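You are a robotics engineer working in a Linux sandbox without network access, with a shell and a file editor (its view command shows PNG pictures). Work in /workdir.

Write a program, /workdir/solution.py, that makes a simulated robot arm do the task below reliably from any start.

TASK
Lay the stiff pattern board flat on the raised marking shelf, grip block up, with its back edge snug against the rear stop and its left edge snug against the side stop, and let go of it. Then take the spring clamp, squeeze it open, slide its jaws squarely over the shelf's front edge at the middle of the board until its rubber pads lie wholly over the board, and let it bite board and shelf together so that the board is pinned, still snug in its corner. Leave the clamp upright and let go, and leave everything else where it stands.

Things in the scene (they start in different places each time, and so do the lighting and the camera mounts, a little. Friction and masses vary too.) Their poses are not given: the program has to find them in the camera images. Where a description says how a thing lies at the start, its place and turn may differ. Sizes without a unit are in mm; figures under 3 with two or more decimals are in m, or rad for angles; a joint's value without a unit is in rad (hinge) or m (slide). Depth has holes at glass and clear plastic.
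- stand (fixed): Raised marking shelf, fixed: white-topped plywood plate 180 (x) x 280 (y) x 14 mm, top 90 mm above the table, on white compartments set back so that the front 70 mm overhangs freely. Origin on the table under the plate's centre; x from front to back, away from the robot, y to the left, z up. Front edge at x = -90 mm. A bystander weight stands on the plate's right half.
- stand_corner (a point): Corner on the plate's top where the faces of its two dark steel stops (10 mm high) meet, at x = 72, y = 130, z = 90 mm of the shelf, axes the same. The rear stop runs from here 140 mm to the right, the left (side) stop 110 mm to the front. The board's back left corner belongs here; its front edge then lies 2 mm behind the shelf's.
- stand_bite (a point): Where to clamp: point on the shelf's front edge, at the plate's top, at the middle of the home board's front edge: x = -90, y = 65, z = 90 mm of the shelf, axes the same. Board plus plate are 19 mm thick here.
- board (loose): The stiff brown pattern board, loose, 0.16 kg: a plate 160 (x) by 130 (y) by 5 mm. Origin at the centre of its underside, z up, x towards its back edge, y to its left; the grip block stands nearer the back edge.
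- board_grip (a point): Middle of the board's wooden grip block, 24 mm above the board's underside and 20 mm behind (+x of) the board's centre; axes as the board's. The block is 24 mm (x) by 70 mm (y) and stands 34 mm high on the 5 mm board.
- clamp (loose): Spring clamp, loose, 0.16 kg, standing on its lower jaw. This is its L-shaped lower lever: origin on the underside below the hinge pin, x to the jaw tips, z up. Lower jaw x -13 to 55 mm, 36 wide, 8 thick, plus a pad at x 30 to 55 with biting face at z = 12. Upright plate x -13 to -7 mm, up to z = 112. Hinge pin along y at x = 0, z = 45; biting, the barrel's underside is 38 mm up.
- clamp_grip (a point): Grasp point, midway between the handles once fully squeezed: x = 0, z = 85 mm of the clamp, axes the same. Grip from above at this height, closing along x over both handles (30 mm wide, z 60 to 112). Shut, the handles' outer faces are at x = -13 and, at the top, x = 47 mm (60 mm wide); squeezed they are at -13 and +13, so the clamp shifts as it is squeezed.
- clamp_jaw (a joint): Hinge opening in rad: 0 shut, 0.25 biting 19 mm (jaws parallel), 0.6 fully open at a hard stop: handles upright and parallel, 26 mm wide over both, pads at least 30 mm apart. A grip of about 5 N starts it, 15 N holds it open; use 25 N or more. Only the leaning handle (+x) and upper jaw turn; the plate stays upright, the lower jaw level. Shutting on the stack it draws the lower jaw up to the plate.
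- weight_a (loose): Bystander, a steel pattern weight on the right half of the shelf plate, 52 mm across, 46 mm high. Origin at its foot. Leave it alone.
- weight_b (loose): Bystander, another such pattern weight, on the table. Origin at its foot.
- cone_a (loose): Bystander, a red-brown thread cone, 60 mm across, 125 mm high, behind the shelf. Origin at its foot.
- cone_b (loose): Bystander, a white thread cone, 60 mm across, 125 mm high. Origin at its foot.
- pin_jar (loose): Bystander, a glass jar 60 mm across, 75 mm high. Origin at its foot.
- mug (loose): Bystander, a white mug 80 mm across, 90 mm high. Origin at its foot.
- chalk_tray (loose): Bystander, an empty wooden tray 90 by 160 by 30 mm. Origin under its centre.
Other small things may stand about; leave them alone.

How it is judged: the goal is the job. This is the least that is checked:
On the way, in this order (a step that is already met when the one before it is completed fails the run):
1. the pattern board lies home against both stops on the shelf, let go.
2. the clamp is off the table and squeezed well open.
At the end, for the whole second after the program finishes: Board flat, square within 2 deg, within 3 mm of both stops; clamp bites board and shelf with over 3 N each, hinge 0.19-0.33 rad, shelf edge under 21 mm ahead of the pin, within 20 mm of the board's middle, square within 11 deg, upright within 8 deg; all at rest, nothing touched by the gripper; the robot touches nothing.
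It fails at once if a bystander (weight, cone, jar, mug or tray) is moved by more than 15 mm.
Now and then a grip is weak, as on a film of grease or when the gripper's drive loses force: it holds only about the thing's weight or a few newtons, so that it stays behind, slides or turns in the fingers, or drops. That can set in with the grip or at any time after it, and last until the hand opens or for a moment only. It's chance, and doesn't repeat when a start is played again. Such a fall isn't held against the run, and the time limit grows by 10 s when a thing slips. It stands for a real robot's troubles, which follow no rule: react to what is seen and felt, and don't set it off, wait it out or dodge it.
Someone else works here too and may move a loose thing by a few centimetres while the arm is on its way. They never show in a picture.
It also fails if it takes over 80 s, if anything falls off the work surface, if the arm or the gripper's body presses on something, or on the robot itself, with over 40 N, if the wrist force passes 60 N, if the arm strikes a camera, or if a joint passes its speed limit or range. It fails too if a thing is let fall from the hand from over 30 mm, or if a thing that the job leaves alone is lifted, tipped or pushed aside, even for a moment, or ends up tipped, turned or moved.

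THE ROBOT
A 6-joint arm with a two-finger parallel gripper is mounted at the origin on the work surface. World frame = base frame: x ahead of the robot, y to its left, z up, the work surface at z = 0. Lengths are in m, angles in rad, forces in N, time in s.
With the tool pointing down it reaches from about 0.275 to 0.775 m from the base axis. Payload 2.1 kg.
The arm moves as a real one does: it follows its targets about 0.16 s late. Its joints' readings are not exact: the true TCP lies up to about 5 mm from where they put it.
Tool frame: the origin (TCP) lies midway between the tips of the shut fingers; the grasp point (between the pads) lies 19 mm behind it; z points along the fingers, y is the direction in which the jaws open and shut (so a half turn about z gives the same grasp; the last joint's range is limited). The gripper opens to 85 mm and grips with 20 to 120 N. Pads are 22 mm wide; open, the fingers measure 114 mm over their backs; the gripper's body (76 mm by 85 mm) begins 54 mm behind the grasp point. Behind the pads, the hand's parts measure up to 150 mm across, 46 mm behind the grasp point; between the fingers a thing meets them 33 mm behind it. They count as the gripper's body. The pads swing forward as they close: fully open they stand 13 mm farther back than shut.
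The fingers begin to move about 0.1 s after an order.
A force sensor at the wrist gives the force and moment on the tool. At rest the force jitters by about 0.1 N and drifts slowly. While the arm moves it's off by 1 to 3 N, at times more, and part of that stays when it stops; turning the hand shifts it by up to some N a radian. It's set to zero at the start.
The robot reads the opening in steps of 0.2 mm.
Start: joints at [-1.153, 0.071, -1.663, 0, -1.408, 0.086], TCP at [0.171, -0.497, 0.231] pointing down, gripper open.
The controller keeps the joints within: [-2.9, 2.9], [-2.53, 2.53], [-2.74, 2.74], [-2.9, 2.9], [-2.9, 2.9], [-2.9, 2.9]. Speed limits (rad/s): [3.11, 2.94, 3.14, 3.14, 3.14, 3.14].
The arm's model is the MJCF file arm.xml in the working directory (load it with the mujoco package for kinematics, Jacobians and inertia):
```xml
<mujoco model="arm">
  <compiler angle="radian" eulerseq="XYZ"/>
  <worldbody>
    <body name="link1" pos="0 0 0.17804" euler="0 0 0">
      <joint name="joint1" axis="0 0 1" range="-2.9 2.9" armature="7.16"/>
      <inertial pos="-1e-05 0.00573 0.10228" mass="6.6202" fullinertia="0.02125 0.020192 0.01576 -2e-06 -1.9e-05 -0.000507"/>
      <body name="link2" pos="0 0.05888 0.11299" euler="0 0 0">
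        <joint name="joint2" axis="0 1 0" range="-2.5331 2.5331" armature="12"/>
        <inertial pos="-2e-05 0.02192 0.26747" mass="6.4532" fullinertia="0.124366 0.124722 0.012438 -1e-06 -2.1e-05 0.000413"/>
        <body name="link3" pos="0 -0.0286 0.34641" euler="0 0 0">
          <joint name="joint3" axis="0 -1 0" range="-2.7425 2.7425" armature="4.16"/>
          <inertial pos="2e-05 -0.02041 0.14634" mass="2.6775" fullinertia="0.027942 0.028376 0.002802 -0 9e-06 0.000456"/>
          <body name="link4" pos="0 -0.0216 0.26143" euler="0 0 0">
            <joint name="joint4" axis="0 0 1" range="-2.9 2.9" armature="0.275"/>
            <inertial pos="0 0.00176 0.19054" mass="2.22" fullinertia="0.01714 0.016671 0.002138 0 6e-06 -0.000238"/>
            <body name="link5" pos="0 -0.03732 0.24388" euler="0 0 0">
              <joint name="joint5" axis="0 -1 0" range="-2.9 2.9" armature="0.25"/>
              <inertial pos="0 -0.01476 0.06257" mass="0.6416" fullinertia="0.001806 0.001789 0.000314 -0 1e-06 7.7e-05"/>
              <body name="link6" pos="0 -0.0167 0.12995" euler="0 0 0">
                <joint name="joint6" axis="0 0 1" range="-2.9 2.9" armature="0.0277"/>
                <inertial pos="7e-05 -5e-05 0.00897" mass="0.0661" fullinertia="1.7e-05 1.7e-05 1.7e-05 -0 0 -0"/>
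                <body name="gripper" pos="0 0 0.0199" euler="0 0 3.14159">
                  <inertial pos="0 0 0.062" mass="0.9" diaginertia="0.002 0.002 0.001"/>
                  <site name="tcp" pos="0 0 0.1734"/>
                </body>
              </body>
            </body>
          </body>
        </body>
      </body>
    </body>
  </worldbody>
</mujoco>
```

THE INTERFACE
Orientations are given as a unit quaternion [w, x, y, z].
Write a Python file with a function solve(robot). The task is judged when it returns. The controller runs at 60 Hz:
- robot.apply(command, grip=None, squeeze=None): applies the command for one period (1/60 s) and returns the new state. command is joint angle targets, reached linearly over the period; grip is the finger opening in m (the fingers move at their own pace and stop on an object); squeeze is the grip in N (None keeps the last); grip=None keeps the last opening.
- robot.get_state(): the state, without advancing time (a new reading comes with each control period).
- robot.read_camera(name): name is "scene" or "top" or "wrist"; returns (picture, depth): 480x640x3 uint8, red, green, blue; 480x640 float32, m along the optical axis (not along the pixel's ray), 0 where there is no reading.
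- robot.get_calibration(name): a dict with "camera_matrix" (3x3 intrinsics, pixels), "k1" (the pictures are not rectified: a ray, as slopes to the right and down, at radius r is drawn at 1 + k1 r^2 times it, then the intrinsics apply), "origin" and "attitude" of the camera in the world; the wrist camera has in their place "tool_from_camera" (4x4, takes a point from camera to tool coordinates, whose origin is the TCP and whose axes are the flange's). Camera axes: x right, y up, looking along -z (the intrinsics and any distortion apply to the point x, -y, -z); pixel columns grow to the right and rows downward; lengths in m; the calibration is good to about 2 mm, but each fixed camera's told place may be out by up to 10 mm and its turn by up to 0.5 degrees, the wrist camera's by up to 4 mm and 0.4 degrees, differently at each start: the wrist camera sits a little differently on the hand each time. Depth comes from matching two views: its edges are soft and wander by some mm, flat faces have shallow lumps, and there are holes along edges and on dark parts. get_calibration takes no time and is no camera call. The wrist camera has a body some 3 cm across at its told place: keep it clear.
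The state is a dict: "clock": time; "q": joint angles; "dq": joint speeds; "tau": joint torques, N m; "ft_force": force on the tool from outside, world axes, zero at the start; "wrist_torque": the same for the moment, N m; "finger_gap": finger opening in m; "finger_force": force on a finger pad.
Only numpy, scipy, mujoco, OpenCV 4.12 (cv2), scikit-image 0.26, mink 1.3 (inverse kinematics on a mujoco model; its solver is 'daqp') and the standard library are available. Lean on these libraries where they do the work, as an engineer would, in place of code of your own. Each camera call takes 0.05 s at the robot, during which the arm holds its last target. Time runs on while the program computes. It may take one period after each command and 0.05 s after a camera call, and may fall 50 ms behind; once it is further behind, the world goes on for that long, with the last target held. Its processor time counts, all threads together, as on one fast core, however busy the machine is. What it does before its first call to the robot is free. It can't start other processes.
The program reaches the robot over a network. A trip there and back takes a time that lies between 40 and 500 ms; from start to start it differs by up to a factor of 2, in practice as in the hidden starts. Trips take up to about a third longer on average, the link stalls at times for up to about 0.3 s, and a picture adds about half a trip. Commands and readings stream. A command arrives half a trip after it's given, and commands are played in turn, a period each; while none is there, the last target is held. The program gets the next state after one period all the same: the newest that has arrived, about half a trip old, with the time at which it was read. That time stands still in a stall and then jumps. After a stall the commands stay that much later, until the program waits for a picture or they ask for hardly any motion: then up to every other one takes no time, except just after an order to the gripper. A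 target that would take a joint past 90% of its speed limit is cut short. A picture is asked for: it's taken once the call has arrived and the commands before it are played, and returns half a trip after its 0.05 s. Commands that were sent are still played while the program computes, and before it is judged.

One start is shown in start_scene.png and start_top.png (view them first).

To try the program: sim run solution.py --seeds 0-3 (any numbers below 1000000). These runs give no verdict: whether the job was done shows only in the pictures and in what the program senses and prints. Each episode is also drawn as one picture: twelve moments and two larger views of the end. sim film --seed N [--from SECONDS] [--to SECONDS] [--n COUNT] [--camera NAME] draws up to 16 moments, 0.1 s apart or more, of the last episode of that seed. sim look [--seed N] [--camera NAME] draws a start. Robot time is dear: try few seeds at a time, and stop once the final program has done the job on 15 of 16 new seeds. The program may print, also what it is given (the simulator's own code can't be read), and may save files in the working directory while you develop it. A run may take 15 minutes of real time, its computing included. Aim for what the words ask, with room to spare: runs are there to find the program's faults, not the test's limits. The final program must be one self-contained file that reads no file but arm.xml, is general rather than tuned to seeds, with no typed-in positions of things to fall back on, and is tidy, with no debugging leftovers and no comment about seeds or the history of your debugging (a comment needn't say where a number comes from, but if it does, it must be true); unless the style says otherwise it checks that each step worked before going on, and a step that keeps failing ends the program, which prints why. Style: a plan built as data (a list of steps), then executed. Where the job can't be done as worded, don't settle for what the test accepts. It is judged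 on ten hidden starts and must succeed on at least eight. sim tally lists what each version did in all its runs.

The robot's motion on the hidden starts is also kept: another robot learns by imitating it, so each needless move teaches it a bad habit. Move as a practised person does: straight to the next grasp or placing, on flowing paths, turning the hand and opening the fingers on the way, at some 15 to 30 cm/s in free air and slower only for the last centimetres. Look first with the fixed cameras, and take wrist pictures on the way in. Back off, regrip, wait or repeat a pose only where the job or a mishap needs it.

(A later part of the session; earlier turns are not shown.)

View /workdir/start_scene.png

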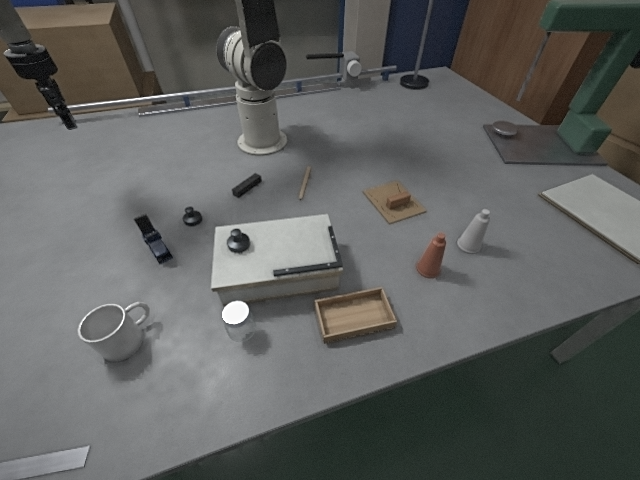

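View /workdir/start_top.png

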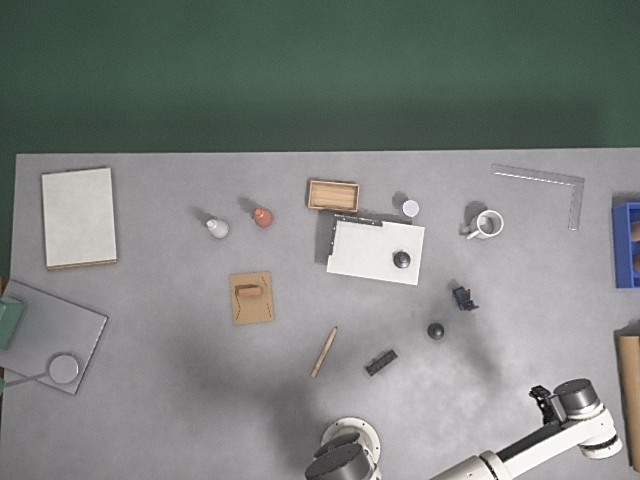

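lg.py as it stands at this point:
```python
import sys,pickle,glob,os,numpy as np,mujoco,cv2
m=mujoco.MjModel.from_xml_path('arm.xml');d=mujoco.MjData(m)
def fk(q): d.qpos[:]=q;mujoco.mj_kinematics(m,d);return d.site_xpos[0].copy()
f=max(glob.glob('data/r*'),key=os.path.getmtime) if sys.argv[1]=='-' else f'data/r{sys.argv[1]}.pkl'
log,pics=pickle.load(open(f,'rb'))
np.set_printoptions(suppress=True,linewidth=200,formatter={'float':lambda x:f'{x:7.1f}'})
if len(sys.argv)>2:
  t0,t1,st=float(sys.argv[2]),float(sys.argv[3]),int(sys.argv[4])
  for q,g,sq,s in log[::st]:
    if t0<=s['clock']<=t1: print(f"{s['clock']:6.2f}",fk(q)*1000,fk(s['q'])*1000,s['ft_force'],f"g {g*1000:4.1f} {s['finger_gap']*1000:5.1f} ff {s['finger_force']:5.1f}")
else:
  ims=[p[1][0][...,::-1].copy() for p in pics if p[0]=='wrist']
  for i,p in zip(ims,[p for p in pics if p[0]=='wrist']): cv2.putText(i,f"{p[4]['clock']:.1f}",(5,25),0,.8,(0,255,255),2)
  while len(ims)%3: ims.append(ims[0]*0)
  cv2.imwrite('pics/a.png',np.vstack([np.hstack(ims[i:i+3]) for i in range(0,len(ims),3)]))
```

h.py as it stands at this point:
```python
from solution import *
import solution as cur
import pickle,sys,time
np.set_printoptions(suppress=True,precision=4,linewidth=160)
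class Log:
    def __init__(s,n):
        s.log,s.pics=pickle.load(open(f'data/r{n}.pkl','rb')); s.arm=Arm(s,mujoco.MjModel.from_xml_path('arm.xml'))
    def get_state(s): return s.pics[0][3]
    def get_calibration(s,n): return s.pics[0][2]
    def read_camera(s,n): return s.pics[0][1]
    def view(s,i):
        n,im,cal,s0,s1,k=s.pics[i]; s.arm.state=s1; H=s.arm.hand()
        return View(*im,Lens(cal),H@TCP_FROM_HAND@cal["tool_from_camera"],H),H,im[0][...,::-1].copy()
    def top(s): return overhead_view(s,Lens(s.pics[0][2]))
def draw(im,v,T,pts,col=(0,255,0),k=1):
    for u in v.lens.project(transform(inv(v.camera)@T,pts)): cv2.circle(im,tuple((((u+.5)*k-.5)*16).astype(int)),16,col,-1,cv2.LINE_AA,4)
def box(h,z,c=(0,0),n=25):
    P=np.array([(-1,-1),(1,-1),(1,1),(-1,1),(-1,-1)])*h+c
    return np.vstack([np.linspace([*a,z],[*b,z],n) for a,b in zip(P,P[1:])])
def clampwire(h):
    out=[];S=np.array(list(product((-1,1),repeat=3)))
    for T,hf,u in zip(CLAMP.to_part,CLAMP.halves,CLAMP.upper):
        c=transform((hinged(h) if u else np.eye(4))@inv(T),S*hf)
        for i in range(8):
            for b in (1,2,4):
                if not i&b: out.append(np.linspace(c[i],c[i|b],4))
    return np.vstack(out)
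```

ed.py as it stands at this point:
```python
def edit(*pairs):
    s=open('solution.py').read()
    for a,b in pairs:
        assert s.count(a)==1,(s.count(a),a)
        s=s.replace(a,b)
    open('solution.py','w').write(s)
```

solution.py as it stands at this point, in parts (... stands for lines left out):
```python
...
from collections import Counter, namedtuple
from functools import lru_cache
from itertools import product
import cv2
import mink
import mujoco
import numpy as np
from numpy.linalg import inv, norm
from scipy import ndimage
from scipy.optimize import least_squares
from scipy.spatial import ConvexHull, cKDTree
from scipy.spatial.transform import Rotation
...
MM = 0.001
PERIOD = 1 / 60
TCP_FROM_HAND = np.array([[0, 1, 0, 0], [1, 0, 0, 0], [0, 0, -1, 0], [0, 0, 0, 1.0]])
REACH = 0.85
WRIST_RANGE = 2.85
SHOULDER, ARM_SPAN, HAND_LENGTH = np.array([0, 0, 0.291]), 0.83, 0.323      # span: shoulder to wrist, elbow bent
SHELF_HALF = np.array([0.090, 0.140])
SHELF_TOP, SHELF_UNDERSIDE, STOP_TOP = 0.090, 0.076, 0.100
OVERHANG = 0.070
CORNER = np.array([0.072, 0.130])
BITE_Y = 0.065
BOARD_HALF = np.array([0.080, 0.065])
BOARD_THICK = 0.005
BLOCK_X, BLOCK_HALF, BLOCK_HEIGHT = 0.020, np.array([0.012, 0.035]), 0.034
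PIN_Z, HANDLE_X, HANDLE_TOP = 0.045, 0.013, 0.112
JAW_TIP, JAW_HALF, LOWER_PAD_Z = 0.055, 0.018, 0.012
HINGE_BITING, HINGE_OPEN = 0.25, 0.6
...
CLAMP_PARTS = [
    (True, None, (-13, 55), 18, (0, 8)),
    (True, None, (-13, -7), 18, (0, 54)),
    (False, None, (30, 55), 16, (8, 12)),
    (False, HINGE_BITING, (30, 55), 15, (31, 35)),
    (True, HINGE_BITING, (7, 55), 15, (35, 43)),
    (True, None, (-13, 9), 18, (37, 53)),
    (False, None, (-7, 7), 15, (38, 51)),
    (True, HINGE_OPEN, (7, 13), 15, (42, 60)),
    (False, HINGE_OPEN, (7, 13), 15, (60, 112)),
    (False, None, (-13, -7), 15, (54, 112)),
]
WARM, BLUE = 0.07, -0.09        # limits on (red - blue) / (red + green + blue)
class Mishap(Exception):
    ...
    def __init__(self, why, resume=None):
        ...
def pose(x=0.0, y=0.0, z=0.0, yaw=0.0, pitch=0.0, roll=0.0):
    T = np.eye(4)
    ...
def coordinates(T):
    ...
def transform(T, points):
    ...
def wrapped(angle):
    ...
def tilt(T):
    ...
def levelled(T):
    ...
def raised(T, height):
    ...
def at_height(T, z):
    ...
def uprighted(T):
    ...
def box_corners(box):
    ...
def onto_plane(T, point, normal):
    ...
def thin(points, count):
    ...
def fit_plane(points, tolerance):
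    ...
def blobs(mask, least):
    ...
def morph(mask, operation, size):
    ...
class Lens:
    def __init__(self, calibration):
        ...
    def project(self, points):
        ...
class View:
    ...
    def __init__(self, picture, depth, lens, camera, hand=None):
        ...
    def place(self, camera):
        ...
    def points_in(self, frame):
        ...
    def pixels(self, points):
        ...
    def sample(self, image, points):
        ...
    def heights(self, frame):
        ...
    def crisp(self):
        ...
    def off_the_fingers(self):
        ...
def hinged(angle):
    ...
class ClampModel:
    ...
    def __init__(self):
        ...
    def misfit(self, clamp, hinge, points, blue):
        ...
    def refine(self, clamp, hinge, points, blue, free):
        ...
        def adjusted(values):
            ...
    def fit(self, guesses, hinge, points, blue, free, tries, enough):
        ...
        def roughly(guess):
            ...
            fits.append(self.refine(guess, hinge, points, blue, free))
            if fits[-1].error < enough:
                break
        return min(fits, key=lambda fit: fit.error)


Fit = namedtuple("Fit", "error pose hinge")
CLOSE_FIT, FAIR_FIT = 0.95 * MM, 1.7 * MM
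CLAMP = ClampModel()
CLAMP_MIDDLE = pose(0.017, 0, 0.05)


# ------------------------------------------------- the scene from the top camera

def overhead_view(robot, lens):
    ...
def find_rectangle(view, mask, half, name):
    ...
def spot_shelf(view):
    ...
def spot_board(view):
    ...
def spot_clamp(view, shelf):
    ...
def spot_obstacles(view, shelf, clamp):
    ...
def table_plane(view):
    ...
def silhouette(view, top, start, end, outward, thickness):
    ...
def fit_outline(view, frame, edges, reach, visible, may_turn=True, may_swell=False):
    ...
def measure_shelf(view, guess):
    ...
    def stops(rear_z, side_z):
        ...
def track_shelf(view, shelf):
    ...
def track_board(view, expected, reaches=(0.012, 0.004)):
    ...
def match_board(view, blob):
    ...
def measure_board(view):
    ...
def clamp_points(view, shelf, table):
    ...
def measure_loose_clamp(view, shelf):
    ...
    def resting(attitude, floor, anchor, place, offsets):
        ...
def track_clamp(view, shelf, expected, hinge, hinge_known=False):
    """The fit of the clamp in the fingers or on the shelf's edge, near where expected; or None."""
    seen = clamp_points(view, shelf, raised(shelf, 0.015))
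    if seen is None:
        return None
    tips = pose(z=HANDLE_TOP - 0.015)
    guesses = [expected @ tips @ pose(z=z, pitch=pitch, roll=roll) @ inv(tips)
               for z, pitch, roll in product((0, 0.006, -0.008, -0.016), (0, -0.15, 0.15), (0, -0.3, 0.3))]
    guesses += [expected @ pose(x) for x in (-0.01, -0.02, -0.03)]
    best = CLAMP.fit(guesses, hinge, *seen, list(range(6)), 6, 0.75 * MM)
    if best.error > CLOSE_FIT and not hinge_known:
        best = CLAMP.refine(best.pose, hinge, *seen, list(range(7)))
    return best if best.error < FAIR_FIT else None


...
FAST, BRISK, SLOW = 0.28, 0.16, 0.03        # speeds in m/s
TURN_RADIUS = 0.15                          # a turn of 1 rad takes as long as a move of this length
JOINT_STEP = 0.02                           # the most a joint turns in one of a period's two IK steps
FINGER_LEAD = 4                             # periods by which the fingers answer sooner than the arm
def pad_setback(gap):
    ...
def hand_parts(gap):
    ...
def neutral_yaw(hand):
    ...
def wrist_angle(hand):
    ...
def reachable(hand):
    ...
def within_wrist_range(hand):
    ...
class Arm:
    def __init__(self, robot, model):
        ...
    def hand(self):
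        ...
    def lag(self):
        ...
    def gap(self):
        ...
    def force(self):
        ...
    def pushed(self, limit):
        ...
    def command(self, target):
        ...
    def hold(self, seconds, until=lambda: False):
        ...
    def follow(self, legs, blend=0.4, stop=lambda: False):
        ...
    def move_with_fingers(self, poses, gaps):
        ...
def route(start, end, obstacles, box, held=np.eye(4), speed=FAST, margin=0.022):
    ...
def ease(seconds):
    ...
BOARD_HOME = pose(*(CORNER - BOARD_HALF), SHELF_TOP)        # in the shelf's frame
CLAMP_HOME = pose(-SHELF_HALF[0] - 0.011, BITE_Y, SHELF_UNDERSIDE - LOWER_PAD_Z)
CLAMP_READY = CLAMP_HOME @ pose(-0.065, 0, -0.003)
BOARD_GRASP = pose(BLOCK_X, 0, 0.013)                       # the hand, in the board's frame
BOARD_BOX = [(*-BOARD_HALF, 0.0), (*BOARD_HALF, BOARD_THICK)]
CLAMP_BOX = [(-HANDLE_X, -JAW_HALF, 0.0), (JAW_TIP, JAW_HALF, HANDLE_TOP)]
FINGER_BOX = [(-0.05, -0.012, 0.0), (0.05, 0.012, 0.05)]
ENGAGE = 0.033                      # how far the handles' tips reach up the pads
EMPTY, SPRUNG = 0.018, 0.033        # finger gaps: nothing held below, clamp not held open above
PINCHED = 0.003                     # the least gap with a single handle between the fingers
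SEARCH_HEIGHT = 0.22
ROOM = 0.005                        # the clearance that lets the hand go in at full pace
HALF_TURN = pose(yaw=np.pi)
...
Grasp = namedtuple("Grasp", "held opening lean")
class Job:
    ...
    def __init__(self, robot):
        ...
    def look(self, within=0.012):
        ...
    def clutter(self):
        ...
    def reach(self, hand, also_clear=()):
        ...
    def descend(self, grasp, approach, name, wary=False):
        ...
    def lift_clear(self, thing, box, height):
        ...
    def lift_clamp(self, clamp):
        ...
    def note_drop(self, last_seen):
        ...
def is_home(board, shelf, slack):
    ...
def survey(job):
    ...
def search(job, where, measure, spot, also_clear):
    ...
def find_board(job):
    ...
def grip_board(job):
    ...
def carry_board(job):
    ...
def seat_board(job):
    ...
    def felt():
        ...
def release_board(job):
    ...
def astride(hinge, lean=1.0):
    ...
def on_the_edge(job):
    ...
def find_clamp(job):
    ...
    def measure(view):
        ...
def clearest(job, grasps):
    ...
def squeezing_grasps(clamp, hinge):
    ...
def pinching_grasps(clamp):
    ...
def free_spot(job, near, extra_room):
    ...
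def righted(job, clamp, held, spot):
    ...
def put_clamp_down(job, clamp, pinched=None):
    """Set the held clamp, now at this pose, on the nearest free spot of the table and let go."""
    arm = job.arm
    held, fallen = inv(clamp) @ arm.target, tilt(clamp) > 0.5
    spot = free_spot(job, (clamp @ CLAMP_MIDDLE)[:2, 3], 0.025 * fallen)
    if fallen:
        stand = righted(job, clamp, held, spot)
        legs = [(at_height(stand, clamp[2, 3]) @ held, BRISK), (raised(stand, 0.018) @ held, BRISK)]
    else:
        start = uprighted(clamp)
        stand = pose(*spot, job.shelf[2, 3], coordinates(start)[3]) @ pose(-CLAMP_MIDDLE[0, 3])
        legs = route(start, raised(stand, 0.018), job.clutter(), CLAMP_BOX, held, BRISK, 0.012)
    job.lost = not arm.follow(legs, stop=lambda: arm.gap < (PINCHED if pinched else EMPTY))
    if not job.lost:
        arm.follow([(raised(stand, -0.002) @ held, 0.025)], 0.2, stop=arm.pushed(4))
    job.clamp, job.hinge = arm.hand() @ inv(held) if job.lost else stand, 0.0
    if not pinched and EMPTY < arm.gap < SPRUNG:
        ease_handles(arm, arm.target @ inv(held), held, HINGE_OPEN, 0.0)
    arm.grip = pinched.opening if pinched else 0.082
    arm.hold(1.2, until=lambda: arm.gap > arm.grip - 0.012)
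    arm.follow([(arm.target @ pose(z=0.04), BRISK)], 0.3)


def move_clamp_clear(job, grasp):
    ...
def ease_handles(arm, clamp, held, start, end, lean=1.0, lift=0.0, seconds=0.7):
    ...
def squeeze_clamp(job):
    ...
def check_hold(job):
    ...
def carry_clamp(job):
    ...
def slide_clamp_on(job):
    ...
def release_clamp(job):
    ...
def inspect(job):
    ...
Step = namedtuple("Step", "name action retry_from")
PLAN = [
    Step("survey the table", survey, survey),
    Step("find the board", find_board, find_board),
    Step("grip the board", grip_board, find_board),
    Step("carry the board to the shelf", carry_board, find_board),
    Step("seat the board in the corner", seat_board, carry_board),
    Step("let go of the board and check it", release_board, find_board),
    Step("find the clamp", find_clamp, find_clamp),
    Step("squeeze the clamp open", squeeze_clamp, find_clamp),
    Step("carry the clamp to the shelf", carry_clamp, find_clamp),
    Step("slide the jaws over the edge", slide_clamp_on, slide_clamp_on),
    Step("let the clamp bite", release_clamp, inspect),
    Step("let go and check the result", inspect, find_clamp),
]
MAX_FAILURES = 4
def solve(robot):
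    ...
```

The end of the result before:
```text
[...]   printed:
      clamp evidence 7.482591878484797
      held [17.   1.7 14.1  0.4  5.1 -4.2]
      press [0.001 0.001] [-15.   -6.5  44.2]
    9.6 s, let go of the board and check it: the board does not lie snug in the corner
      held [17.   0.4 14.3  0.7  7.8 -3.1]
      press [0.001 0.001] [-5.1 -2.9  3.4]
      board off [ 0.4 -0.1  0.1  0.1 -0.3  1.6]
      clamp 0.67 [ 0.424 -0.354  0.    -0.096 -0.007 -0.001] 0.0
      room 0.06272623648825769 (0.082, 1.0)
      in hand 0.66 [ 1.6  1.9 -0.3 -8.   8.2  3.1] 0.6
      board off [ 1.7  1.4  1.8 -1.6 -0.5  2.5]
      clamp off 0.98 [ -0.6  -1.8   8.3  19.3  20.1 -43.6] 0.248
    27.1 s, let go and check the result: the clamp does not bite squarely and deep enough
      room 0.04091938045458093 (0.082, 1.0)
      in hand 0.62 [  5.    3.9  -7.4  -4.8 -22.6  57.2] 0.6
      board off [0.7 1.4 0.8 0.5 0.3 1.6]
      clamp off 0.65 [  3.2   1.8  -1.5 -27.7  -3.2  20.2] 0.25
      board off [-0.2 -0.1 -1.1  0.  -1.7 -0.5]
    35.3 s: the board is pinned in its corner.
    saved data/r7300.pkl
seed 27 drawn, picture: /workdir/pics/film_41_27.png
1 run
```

```bash
cd /workdir && python lg.py 7300; python lg.py 7300 5.5 10 6; echo; python lg.py 4795 17 48 12 | awk '{print}' | python -c "
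import sys,re
for l in sys.stdin:
    v=[float(x) for x in re.findall(r'-?\d+\.\d+',l)]
    if max(map(abs,v[7:10]))>6: print(l,end='')"
```

View /workdir/pics/a.png

```text
  5.56 [  392.7   334.0    14.2] [  392.9   334.1    14.5] [   -1.6     0.4     0.6] g  0.0  28.1 ff   0.4
  5.66 [  392.7   334.0    14.2] [  393.0   334.2    14.7] [   -1.8    -0.6    10.3] g  0.0  23.3 ff  41.2
  5.76 [  392.7   334.0    15.2] [  393.0   334.2    14.7] [   -1.8    -0.6    10.2] g  0.0  23.3 ff  41.2
  5.86 [  392.7   334.0    21.4] [  393.0   334.2    14.7] [   -1.9    -0.6    10.3] g  0.0  23.3 ff  41.2
  5.96 [  392.7   334.0    34.8] [  393.0   334.2    14.6] [   -1.7    -0.5     9.5] g  0.0  23.3 ff  41.2
  6.05 [  392.9   333.7    54.1] [  392.8   334.0    15.0] [   -0.4     0.5    -2.5] g  0.0  23.3 ff  39.6
  6.16 [  396.1   329.8    76.6] [  391.6   332.7    19.5] [   -0.8     0.1    -3.1] g  0.0  23.3 ff  39.6
  6.25 [  405.4   318.6    97.1] [  391.6   332.8    30.5] [   -0.3    -0.1    -3.1] g  0.0  23.3 ff  39.6
  6.35 [  419.0   302.1   114.3] [  392.4   333.4    49.0] [   -0.5     0.8    -2.5] g  0.0  23.3 ff  39.6
  6.42 [  434.0   283.9   127.1] [  394.1   332.1    65.0] [   -1.2     0.8    -2.7] g  0.0  23.3 ff  39.6
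  6.55 [  450.7   263.7   132.4] [  403.1   322.5    91.6] [   -1.4     1.9    -2.0] g  0.0  23.3 ff  39.6
  6.66 [  468.4   242.2   133.0] [  416.5   306.7   111.2] [   -1.8     0.6    -1.9] g  0.0  23.3 ff  39.6
  6.74 [  486.1   220.6   133.0] [  428.8   292.1   122.8] [   -0.8    -0.1    -1.3] g  0.0  23.3 ff  39.6
  6.86 [  503.9   199.0   133.0] [  447.9   269.4   132.1] [   -0.9     0.3    -2.0] g  0.0  23.3 ff  39.6
  6.96 [  521.7   177.3   133.0] [  465.2   248.2   134.6] [   -0.5     0.6    -0.9] g  0.0  23.3 ff  39.6
  7.04 [  539.5   155.8   133.0] [  479.7   230.1   134.9] [   -1.9     0.7    -1.7] g  0.0  23.3 ff  39.6
  7.16 [  555.0   136.9   132.5] [  500.4   204.8   134.8] [   -0.7    -0.0    -0.9] g  0.0  23.3 ff  39.6
  7.25 [  563.5   126.5   131.5] [  516.7   184.9   134.9] [   -0.9    -0.1    -1.7] g  0.0  23.3 ff  39.6
  7.36 [  565.4   124.3   131.0] [  535.8   161.7   134.8] [    0.5     0.2    -1.2] g  0.0  23.3 ff  39.6
  7.46 [  565.5   124.2   131.0] [  551.2   142.7   134.1] [   -0.2    -0.1    -1.3] g  0.0  23.3 ff  39.6
  7.55 [  565.5   124.2   131.0] [  560.2   130.9   132.8] [   -0.1    -0.7    -1.8] g  0.0  23.3 ff  39.6
  8.02 [  565.5   124.2   131.0] [  565.5   125.0   131.8] [   -0.8     0.6     0.2] g 80.0  47.8 ff   0.0
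  8.12 [  566.1   124.4   130.5] [  565.4   124.6   131.4] [   -0.8     0.5     0.2] g 80.0  62.4 ff   0.0
  8.21 [  570.3   125.4   127.2] [  565.4   124.4   131.2] [   -0.7     0.6    -0.0] g 80.0  75.3 ff   0.0
  8.32 [  577.5   127.1   121.5] [  565.7   124.3   131.0] [   -0.7     0.3     0.2] g  0.0  80.0 ff   0.0
  8.43 [  582.8   128.6   116.7] [  568.1   125.0   129.7] [   -0.9    -0.0     0.6] g  0.0  80.0 ff   0.0
  8.52 [  584.7   129.6   113.6] [  573.2   126.4   125.9] [   -0.6     0.1     0.3] g  0.0  71.0 ff   0.0
  8.61 [  585.7   130.5   110.9] [  578.5   127.6   120.2] [   -0.1     0.6    -0.1] g  0.0  57.7 ff   0.0
  8.72 [  586.7   131.4   108.2] [  582.2   128.5   114.8] [   -1.4     0.1     0.5] g  0.0  41.3 ff   0.4
  8.82 [  587.8   132.3   106.1] [  584.3   129.2   112.4] [   -1.8     0.3     1.0] g  0.0  24.4 ff   0.6
  8.92 [  586.2   130.8   109.2] [  585.9   129.7   112.5] [  -11.1    -2.8    28.7] g  0.0  23.2 ff  41.7
  9.02 [  584.4   129.2   112.5] [  587.2   130.2   112.5] [  -16.4    -5.1    44.3] g  0.0  23.2 ff  43.7
  9.12 [  584.4   129.2   112.5] [  588.1   130.5   112.5] [  -11.1    -4.4    30.7] g  0.0  23.2 ff  42.0
  9.22 [  584.4   129.2   112.5] [  587.7   130.4   112.6] [    1.4     1.0     3.9] g 60.0  23.2 ff  38.8
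  9.32 [  584.4   129.2   112.5] [  586.0   129.7   112.6] [    0.5     0.9     2.5] g 60.0  23.2 ff  39.2
  9.64 [  584.4   129.2   112.5] [  584.6   129.2   112.2] [   -0.4     0.2     0.1] g 60.0  59.9 ff   0.0
  9.74 [  584.7   129.3   115.1] [  584.6   129.2   112.4] [   -0.5     0.4     0.3] g 60.0  59.9 ff   0.0
  9.85 [  586.2   130.1   127.9] [  584.5   129.2   112.4] [   -0.5     0.3     0.1] g 60.0  59.9 ff   0.0
  9.94 [  589.4   131.8   149.3] [  583.9   129.0   113.0] [   -0.7     0.2    -0.4] g 60.0  59.9 ff   0.0

 22.57 [  428.2   177.1    53.9] [  428.4   177.2    54.1] [   -0.1    -2.1    11.8] g  0.0  31.9 ff  68.1
 22.76 [  423.9   177.9    54.6] [  428.4   177.2    54.1] [   -0.2    -2.1    11.8] g  0.0  31.9 ff  68.1
 29.36 [  368.5   164.4    48.9] [  369.1   164.8    53.6] [   -7.8     5.6    35.5] g 54.0  31.9 ff  73.6
 46.85 [  378.5   222.0    97.9] [  378.4   222.7   103.6] [   -2.7    -1.3    10.7] g 54.0  27.5 ff  70.0
```

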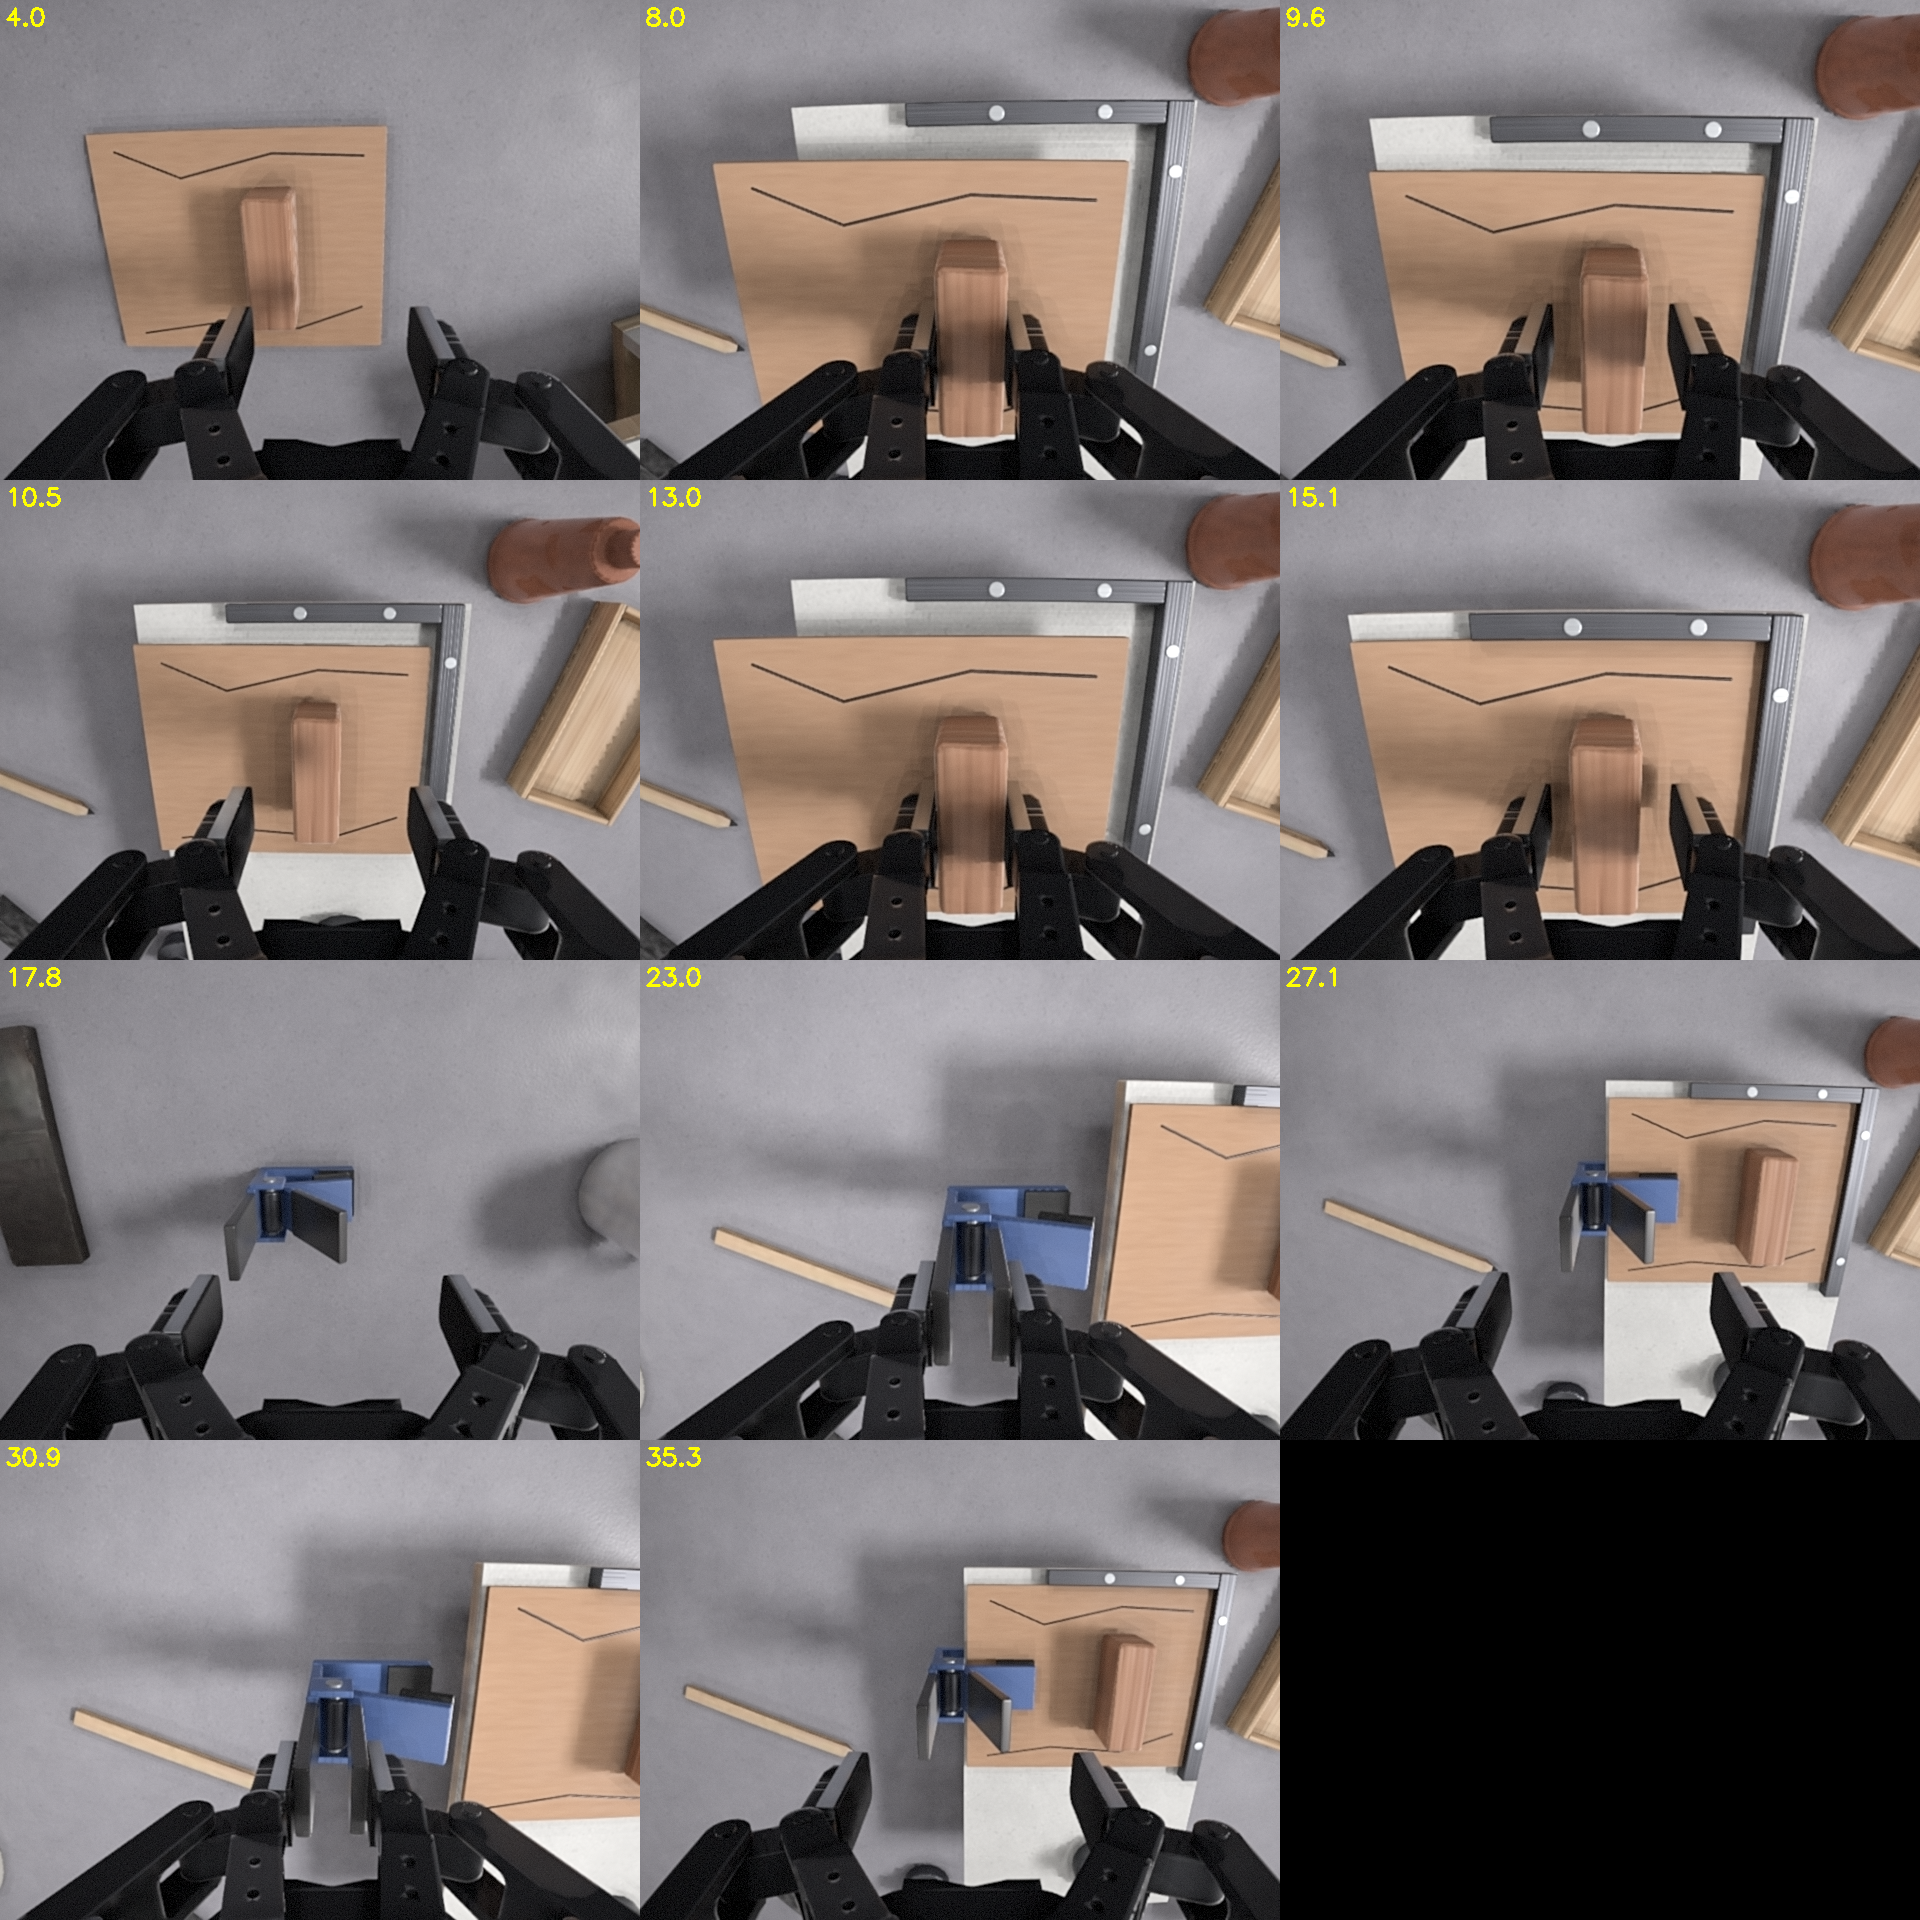

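```bash
cd /workdir && cat > t18.py <<'E'
from h import *
import glob,os
for f in sorted(glob.glob('data/r*.pkl'),key=os.path.getmtime):
  n=os.path.basename(f)[1:-4]
  try:
    L=Log(n); sh0=spot_shelf(L.top())
  except Exception as e: continue
  sh=None
  for i,p in enumerate(L.pics):
    if p[0]!='wrist': continue
    gap=p[4]['finger_gap']; v,H,im=L.view(i)
    if sh is None and .02<gap<.025 and .12<H[2,3]<.14:
        try: sh=measure_shelf(v,sh0)
        except Mishap: pass
    if sh is not None and .07<gap<.078 and abs(H[2,3]-sh[2,3]-.21)<.005:
        home=sh@CLAMP_HOME
        a=track_clamp(v,sh,home,HINGE_BITING)
        seen=clamp_points(v,sh,raised(sh,.015))
        if a is None: continue
        b=CLAMP.refine(home,HINGE_BITING,*seen,[0,1,3]); c=CLAMP.refine(b.pose,HINGE_BITING,*seen,list(range(6)))
        print(n,i,*[f"| {x.error*1e3:.2f} {(coordinates(inv(home)@x.pose)*1e3).round(0)}" for x in (a,b,c)])
E
python t18.py
```

```text
8937 6 | 0.68 [-5.  1. -0.  2.  2. 10.] | 0.69 [-5.  1.  0.  6. -0.  0.] | 0.68 [-5.  1. -0.  3.  2. 10.]
9882 6 | 0.58 [  2.   1.  -1. -14.   5.  22.] | 1.33 [ -2.  -1.  -0. -15.   0.   0.] | 1.20 [ -3.   0.  -0. -27.  18.  10.]
9886 6 | 0.65 [ 2.  1. -2. -2.  0. 13.] | 1.00 [ 3.  0. -0.  5. -0.  0.] | 0.65 [ 2.  1. -1. -2.  0. 13.]
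9883 6 | 0.87 [  2.   2.  -2. -15.  -4.  23.] | 1.21 [ 2.  0. -0.  1. -0.  0.] | 0.87 [  2.   2.  -2. -13.  -2.  22.]
9885 9 | 0.67 [  2.   3.  -1. -22.  -2.  14.] | 0.72 [  2.   2.  -0. -12.   0.  -0.] | 0.67 [  2.   3.  -1. -22.  -1.  14.]
13984 6 | 0.60 [  4.   1.  -2.  14. -12.  17.] | 1.41 [-1. -1.  0.  3.  0.  0.] | 1.23 [-1.  0. -2. -6. -4.  7.]
13978 6 | 0.64 [  0.   2.  -1. -21.   1.  20.] | 0.83 [ 1.  1.  0. -8.  0.  0.] | 0.64 [  0.   2.  -1. -20.   2.  19.]
13982 9 | 0.63 [-0. -0.  1.  3. -8. 20.] | 0.84 [-1. -1. -0.  6. -0. -0.] | 0.63 [-0. -0.  1.  3. -8. 20.]
13980 13 | 0.67 [ 4. -5. -2. 68.  1. 12.] | 1.34 [-0. -6.  0. 41. -0.  1.] | 1.18 [-1. -4. -1. 36.  8. 22.]
19419 7 | 0.74 [  2.   1.  -0. -15.   5.  17.] | 0.80 [ 2. -0. -0.  0. -0.  0.] | 0.74 [  2.   1.  -0. -14.   6.  17.]
21415 6 | 0.69 [  3.   2.  -1. -17.  -0.  24.] | 1.28 [ -2.   1.   0. -30.  -0.  -0.] | 1.26 [ -3.   1.   0. -30.  11.   2.]
21413 7 | 0.74 [  2.  -1.  -1. -20.  -0.  19.] | 0.94 [  2.  -2.  -0. -14.   0.  -0.] | 0.74 [  2.  -1.  -1. -19.  -0.  18.]
24281 7 | 0.67 [-1.  0. -0.  6. -3. 16.] | 0.69 [-1. -1.  0. 15. -0.  0.] | 0.67 [-1.  0. -0.  6. -2. 16.]
24282 7 | 0.67 [  2.   2.  -0. -43.  -5.  28.] | 0.71 [  2.  -0.  -0. -25.  -0.  -0.] | 0.67 [  2.   2.  -0. -43.  -5.  28.]
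24284 9 | 0.63 [  1.   1.  -1. -23.   3.  23.] | 0.89 [ 2. -1. -0. -8.  0. -0.] | 0.63 [  1.   1.  -1. -23.   4.  23.]
28448 7 | 0.92 [  2.  -0.  -1.   8. -12.   0.] | 1.14 [ 2. -1. -0. 14. -0.  0.] | 0.92 [  3.  -1.  -1.  20. -11. -11.]
28446 8 | 0.67 [  3.   3.  -2. -21.  -8.  44.] | 1.21 [-2.  0.  0.  6.  0.  0.] | 0.98 [ -1.   2.  -2. -13. -17.  32.]
28443 8 | 0.69 [ 4.  4. -1. 33. -8. 29.] | 0.74 [ 4.  2. -0. 47. -0.  0.] | 0.69 [ 4.  4. -0. 36. -8. 29.]
1903 7 | 0.78 [  1.   3.  -0. -35.   6.  -5.] | 0.85 [  2.   2.  -0. -25.  -0.  -0.] | 0.78 [  1.   3.  -0. -34.   6.  -3.]
2852 7 | 0.75 [ -8.   3.  -0. -28.  -1.  26.] | 0.78 [ -9.   1.  -0. -17.  -0.   0.] | 0.75 [ -8.   3.  -0. -30.  -2.  26.]
2852 9 | 0.74 [ -0.   2.  -0. -19.  -5.  28.] | 0.76 [-1.  0. -0.  0.  0. -0.] | 0.74 [ -0.   2.  -0. -19.  -5.  28.]
4795 10 | 0.79 [ 3.  0. -1. -6. -6. 15.] | 0.91 [ 2. -1. -0.  4.  0.  0.] | 0.79 [ 2. -0. -1. -4. -5. 14.]
5819 9 | 0.77 [ 1. -2. -1.  2.  3.  9.] | 0.90 [ 2. -3. -0.  9. -0.  0.] | 0.77 [ 1. -2. -1.  1.  3. 10.]
7300 9 | 0.62 [ 4.  1. -1. -4. -3. 24.] | 1.26 [ -1.   1.   0. -18.  -0.  -0.] | 1.24 [ -2.   1.  -0. -13.   3.  -1.]
7300 11 | 0.65 [  3.   2.  -1. -28.  -3.  20.] | 0.93 [  3.   0.  -0. -12.  -0.  -0.] | 0.65 [  3.   1.  -1. -26.  -3.  18.]
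```

```bash
cd /workdir && cat > t19.py <<'E'
from h import *
import glob,os
rng=np.random.default_rng(0); bad=tot=0; T=[]
for f in sorted(glob.glob('data/r*.pkl'),key=os.path.getmtime):
  n=os.path.basename(f)[1:-4]
  try:
    L=Log(n); sh0=spot_shelf(L.top())
  except Exception as e: continue
  sh=None
  for i,p in enumerate(L.pics):
    if p[0]!='wrist': continue
    gap=p[4]['finger_gap']; v,H,im=L.view(i)
    if sh is None and .02<gap<.025 and .12<H[2,3]<.14:
        try: sh=measure_shelf(v,sh0)
        except Mishap: pass
    if sh is not None and .07<gap<.078 and abs(H[2,3]-sh[2,3]-.21)<.005:
        home=sh@CLAMP_HOME; R=[]
        for k in range(10):
            t=time.process_time(); a=track_clamp(v,sh,home@pose(*rng.uniform(-1,1,3)*[.004,.003,.002]),HINGE_BITING); T.append(time.process_time()-t)
            if a: R.append([a.error*1e3,*coordinates(inv(home)@a.pose)[:3]*1e3])
        if not R: continue
        R=np.array(R); b=R[R[:,0].argmin()]; w=np.abs(R[:,1:]-b[1:]).max(1)>2.5; bad+=w.sum(); tot+=len(R)
        if w.any(): print(n,i,b.round(1),R[w].round(1).tolist())
print(bad,tot,np.mean(T),np.max(T))
E
python t19.py; python - <<'E'
from ed import edit
edit(('''    best = CLAMP.fit(guesses, hinge, *seen, list(range(6)), 6, 0.75 * MM)
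''','''    best = CLAMP.fit(guesses, hinge, *seen, list(range(6)), 3, TIGHT_FIT)
    if best.error > TIGHT_FIT:      # it may have settled on the hidden faces of the thin parts
        guesses = [best.pose @ pose(x, 0, z) for x, z in product((0, 0.006, -0.006), (0, 0.008, -0.008))]
        again = CLAMP.fit(guesses[1:], hinge, *seen, list(range(6)), 6, TIGHT_FIT)
        best = min(best, again, key=lambda fit: fit.error)
'''),
("guesses += [expected @ pose(x) for x in (-0.01, -0.02, -0.03)]","guesses += [expected @ pose(x) for x in (0.005, -0.005, -0.01, -0.02, -0.03)]"),
("CLOSE_FIT, FAIR_FIT = 0.95 * MM, 1.7 * MM","TIGHT_FIT, CLOSE_FIT, FAIR_FIT = 0.82 * MM, 0.95 * MM, 1.7 * MM"),
("(raised(stand, -0.002) @ held, 0.025)","(raised(stand, -0.002) @ held, 0.014)"))
E
python t19.py
```

```text
8937 6 [ 0.7 -5.   1.4 -0.1] [[1.1, -2.6, 0.3, 8.3]]
13978 6 [ 0.6  0.4  2.3 -1. ] [[1.1, -4.7, -0.0, 8.3]]
19419 7 [ 0.7  1.8  1.2 -0.5] [[1.1, -3.4, -3.4, 13.3]]
21415 6 [ 0.7  3.2  1.9 -0.9] [[1.1, -1.6, -1.2, 8.4]]
28448 7 [ 0.9  2.5 -0.3 -1.5] [[1.3, -3.5, -3.4, 8.7]]
28446 8 [ 0.7  3.1  3.4 -2.3] [[1.0, -9.4, 2.0, -1.3]]
7300 9 [ 0.6  3.7  1.3 -1.1] [[1.0, 4.0, -2.4, 10.2]]
7 250 0.03429116335600004 0.0922329899999994
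0 250 0.024174693068000002 0.09509513999999974
```

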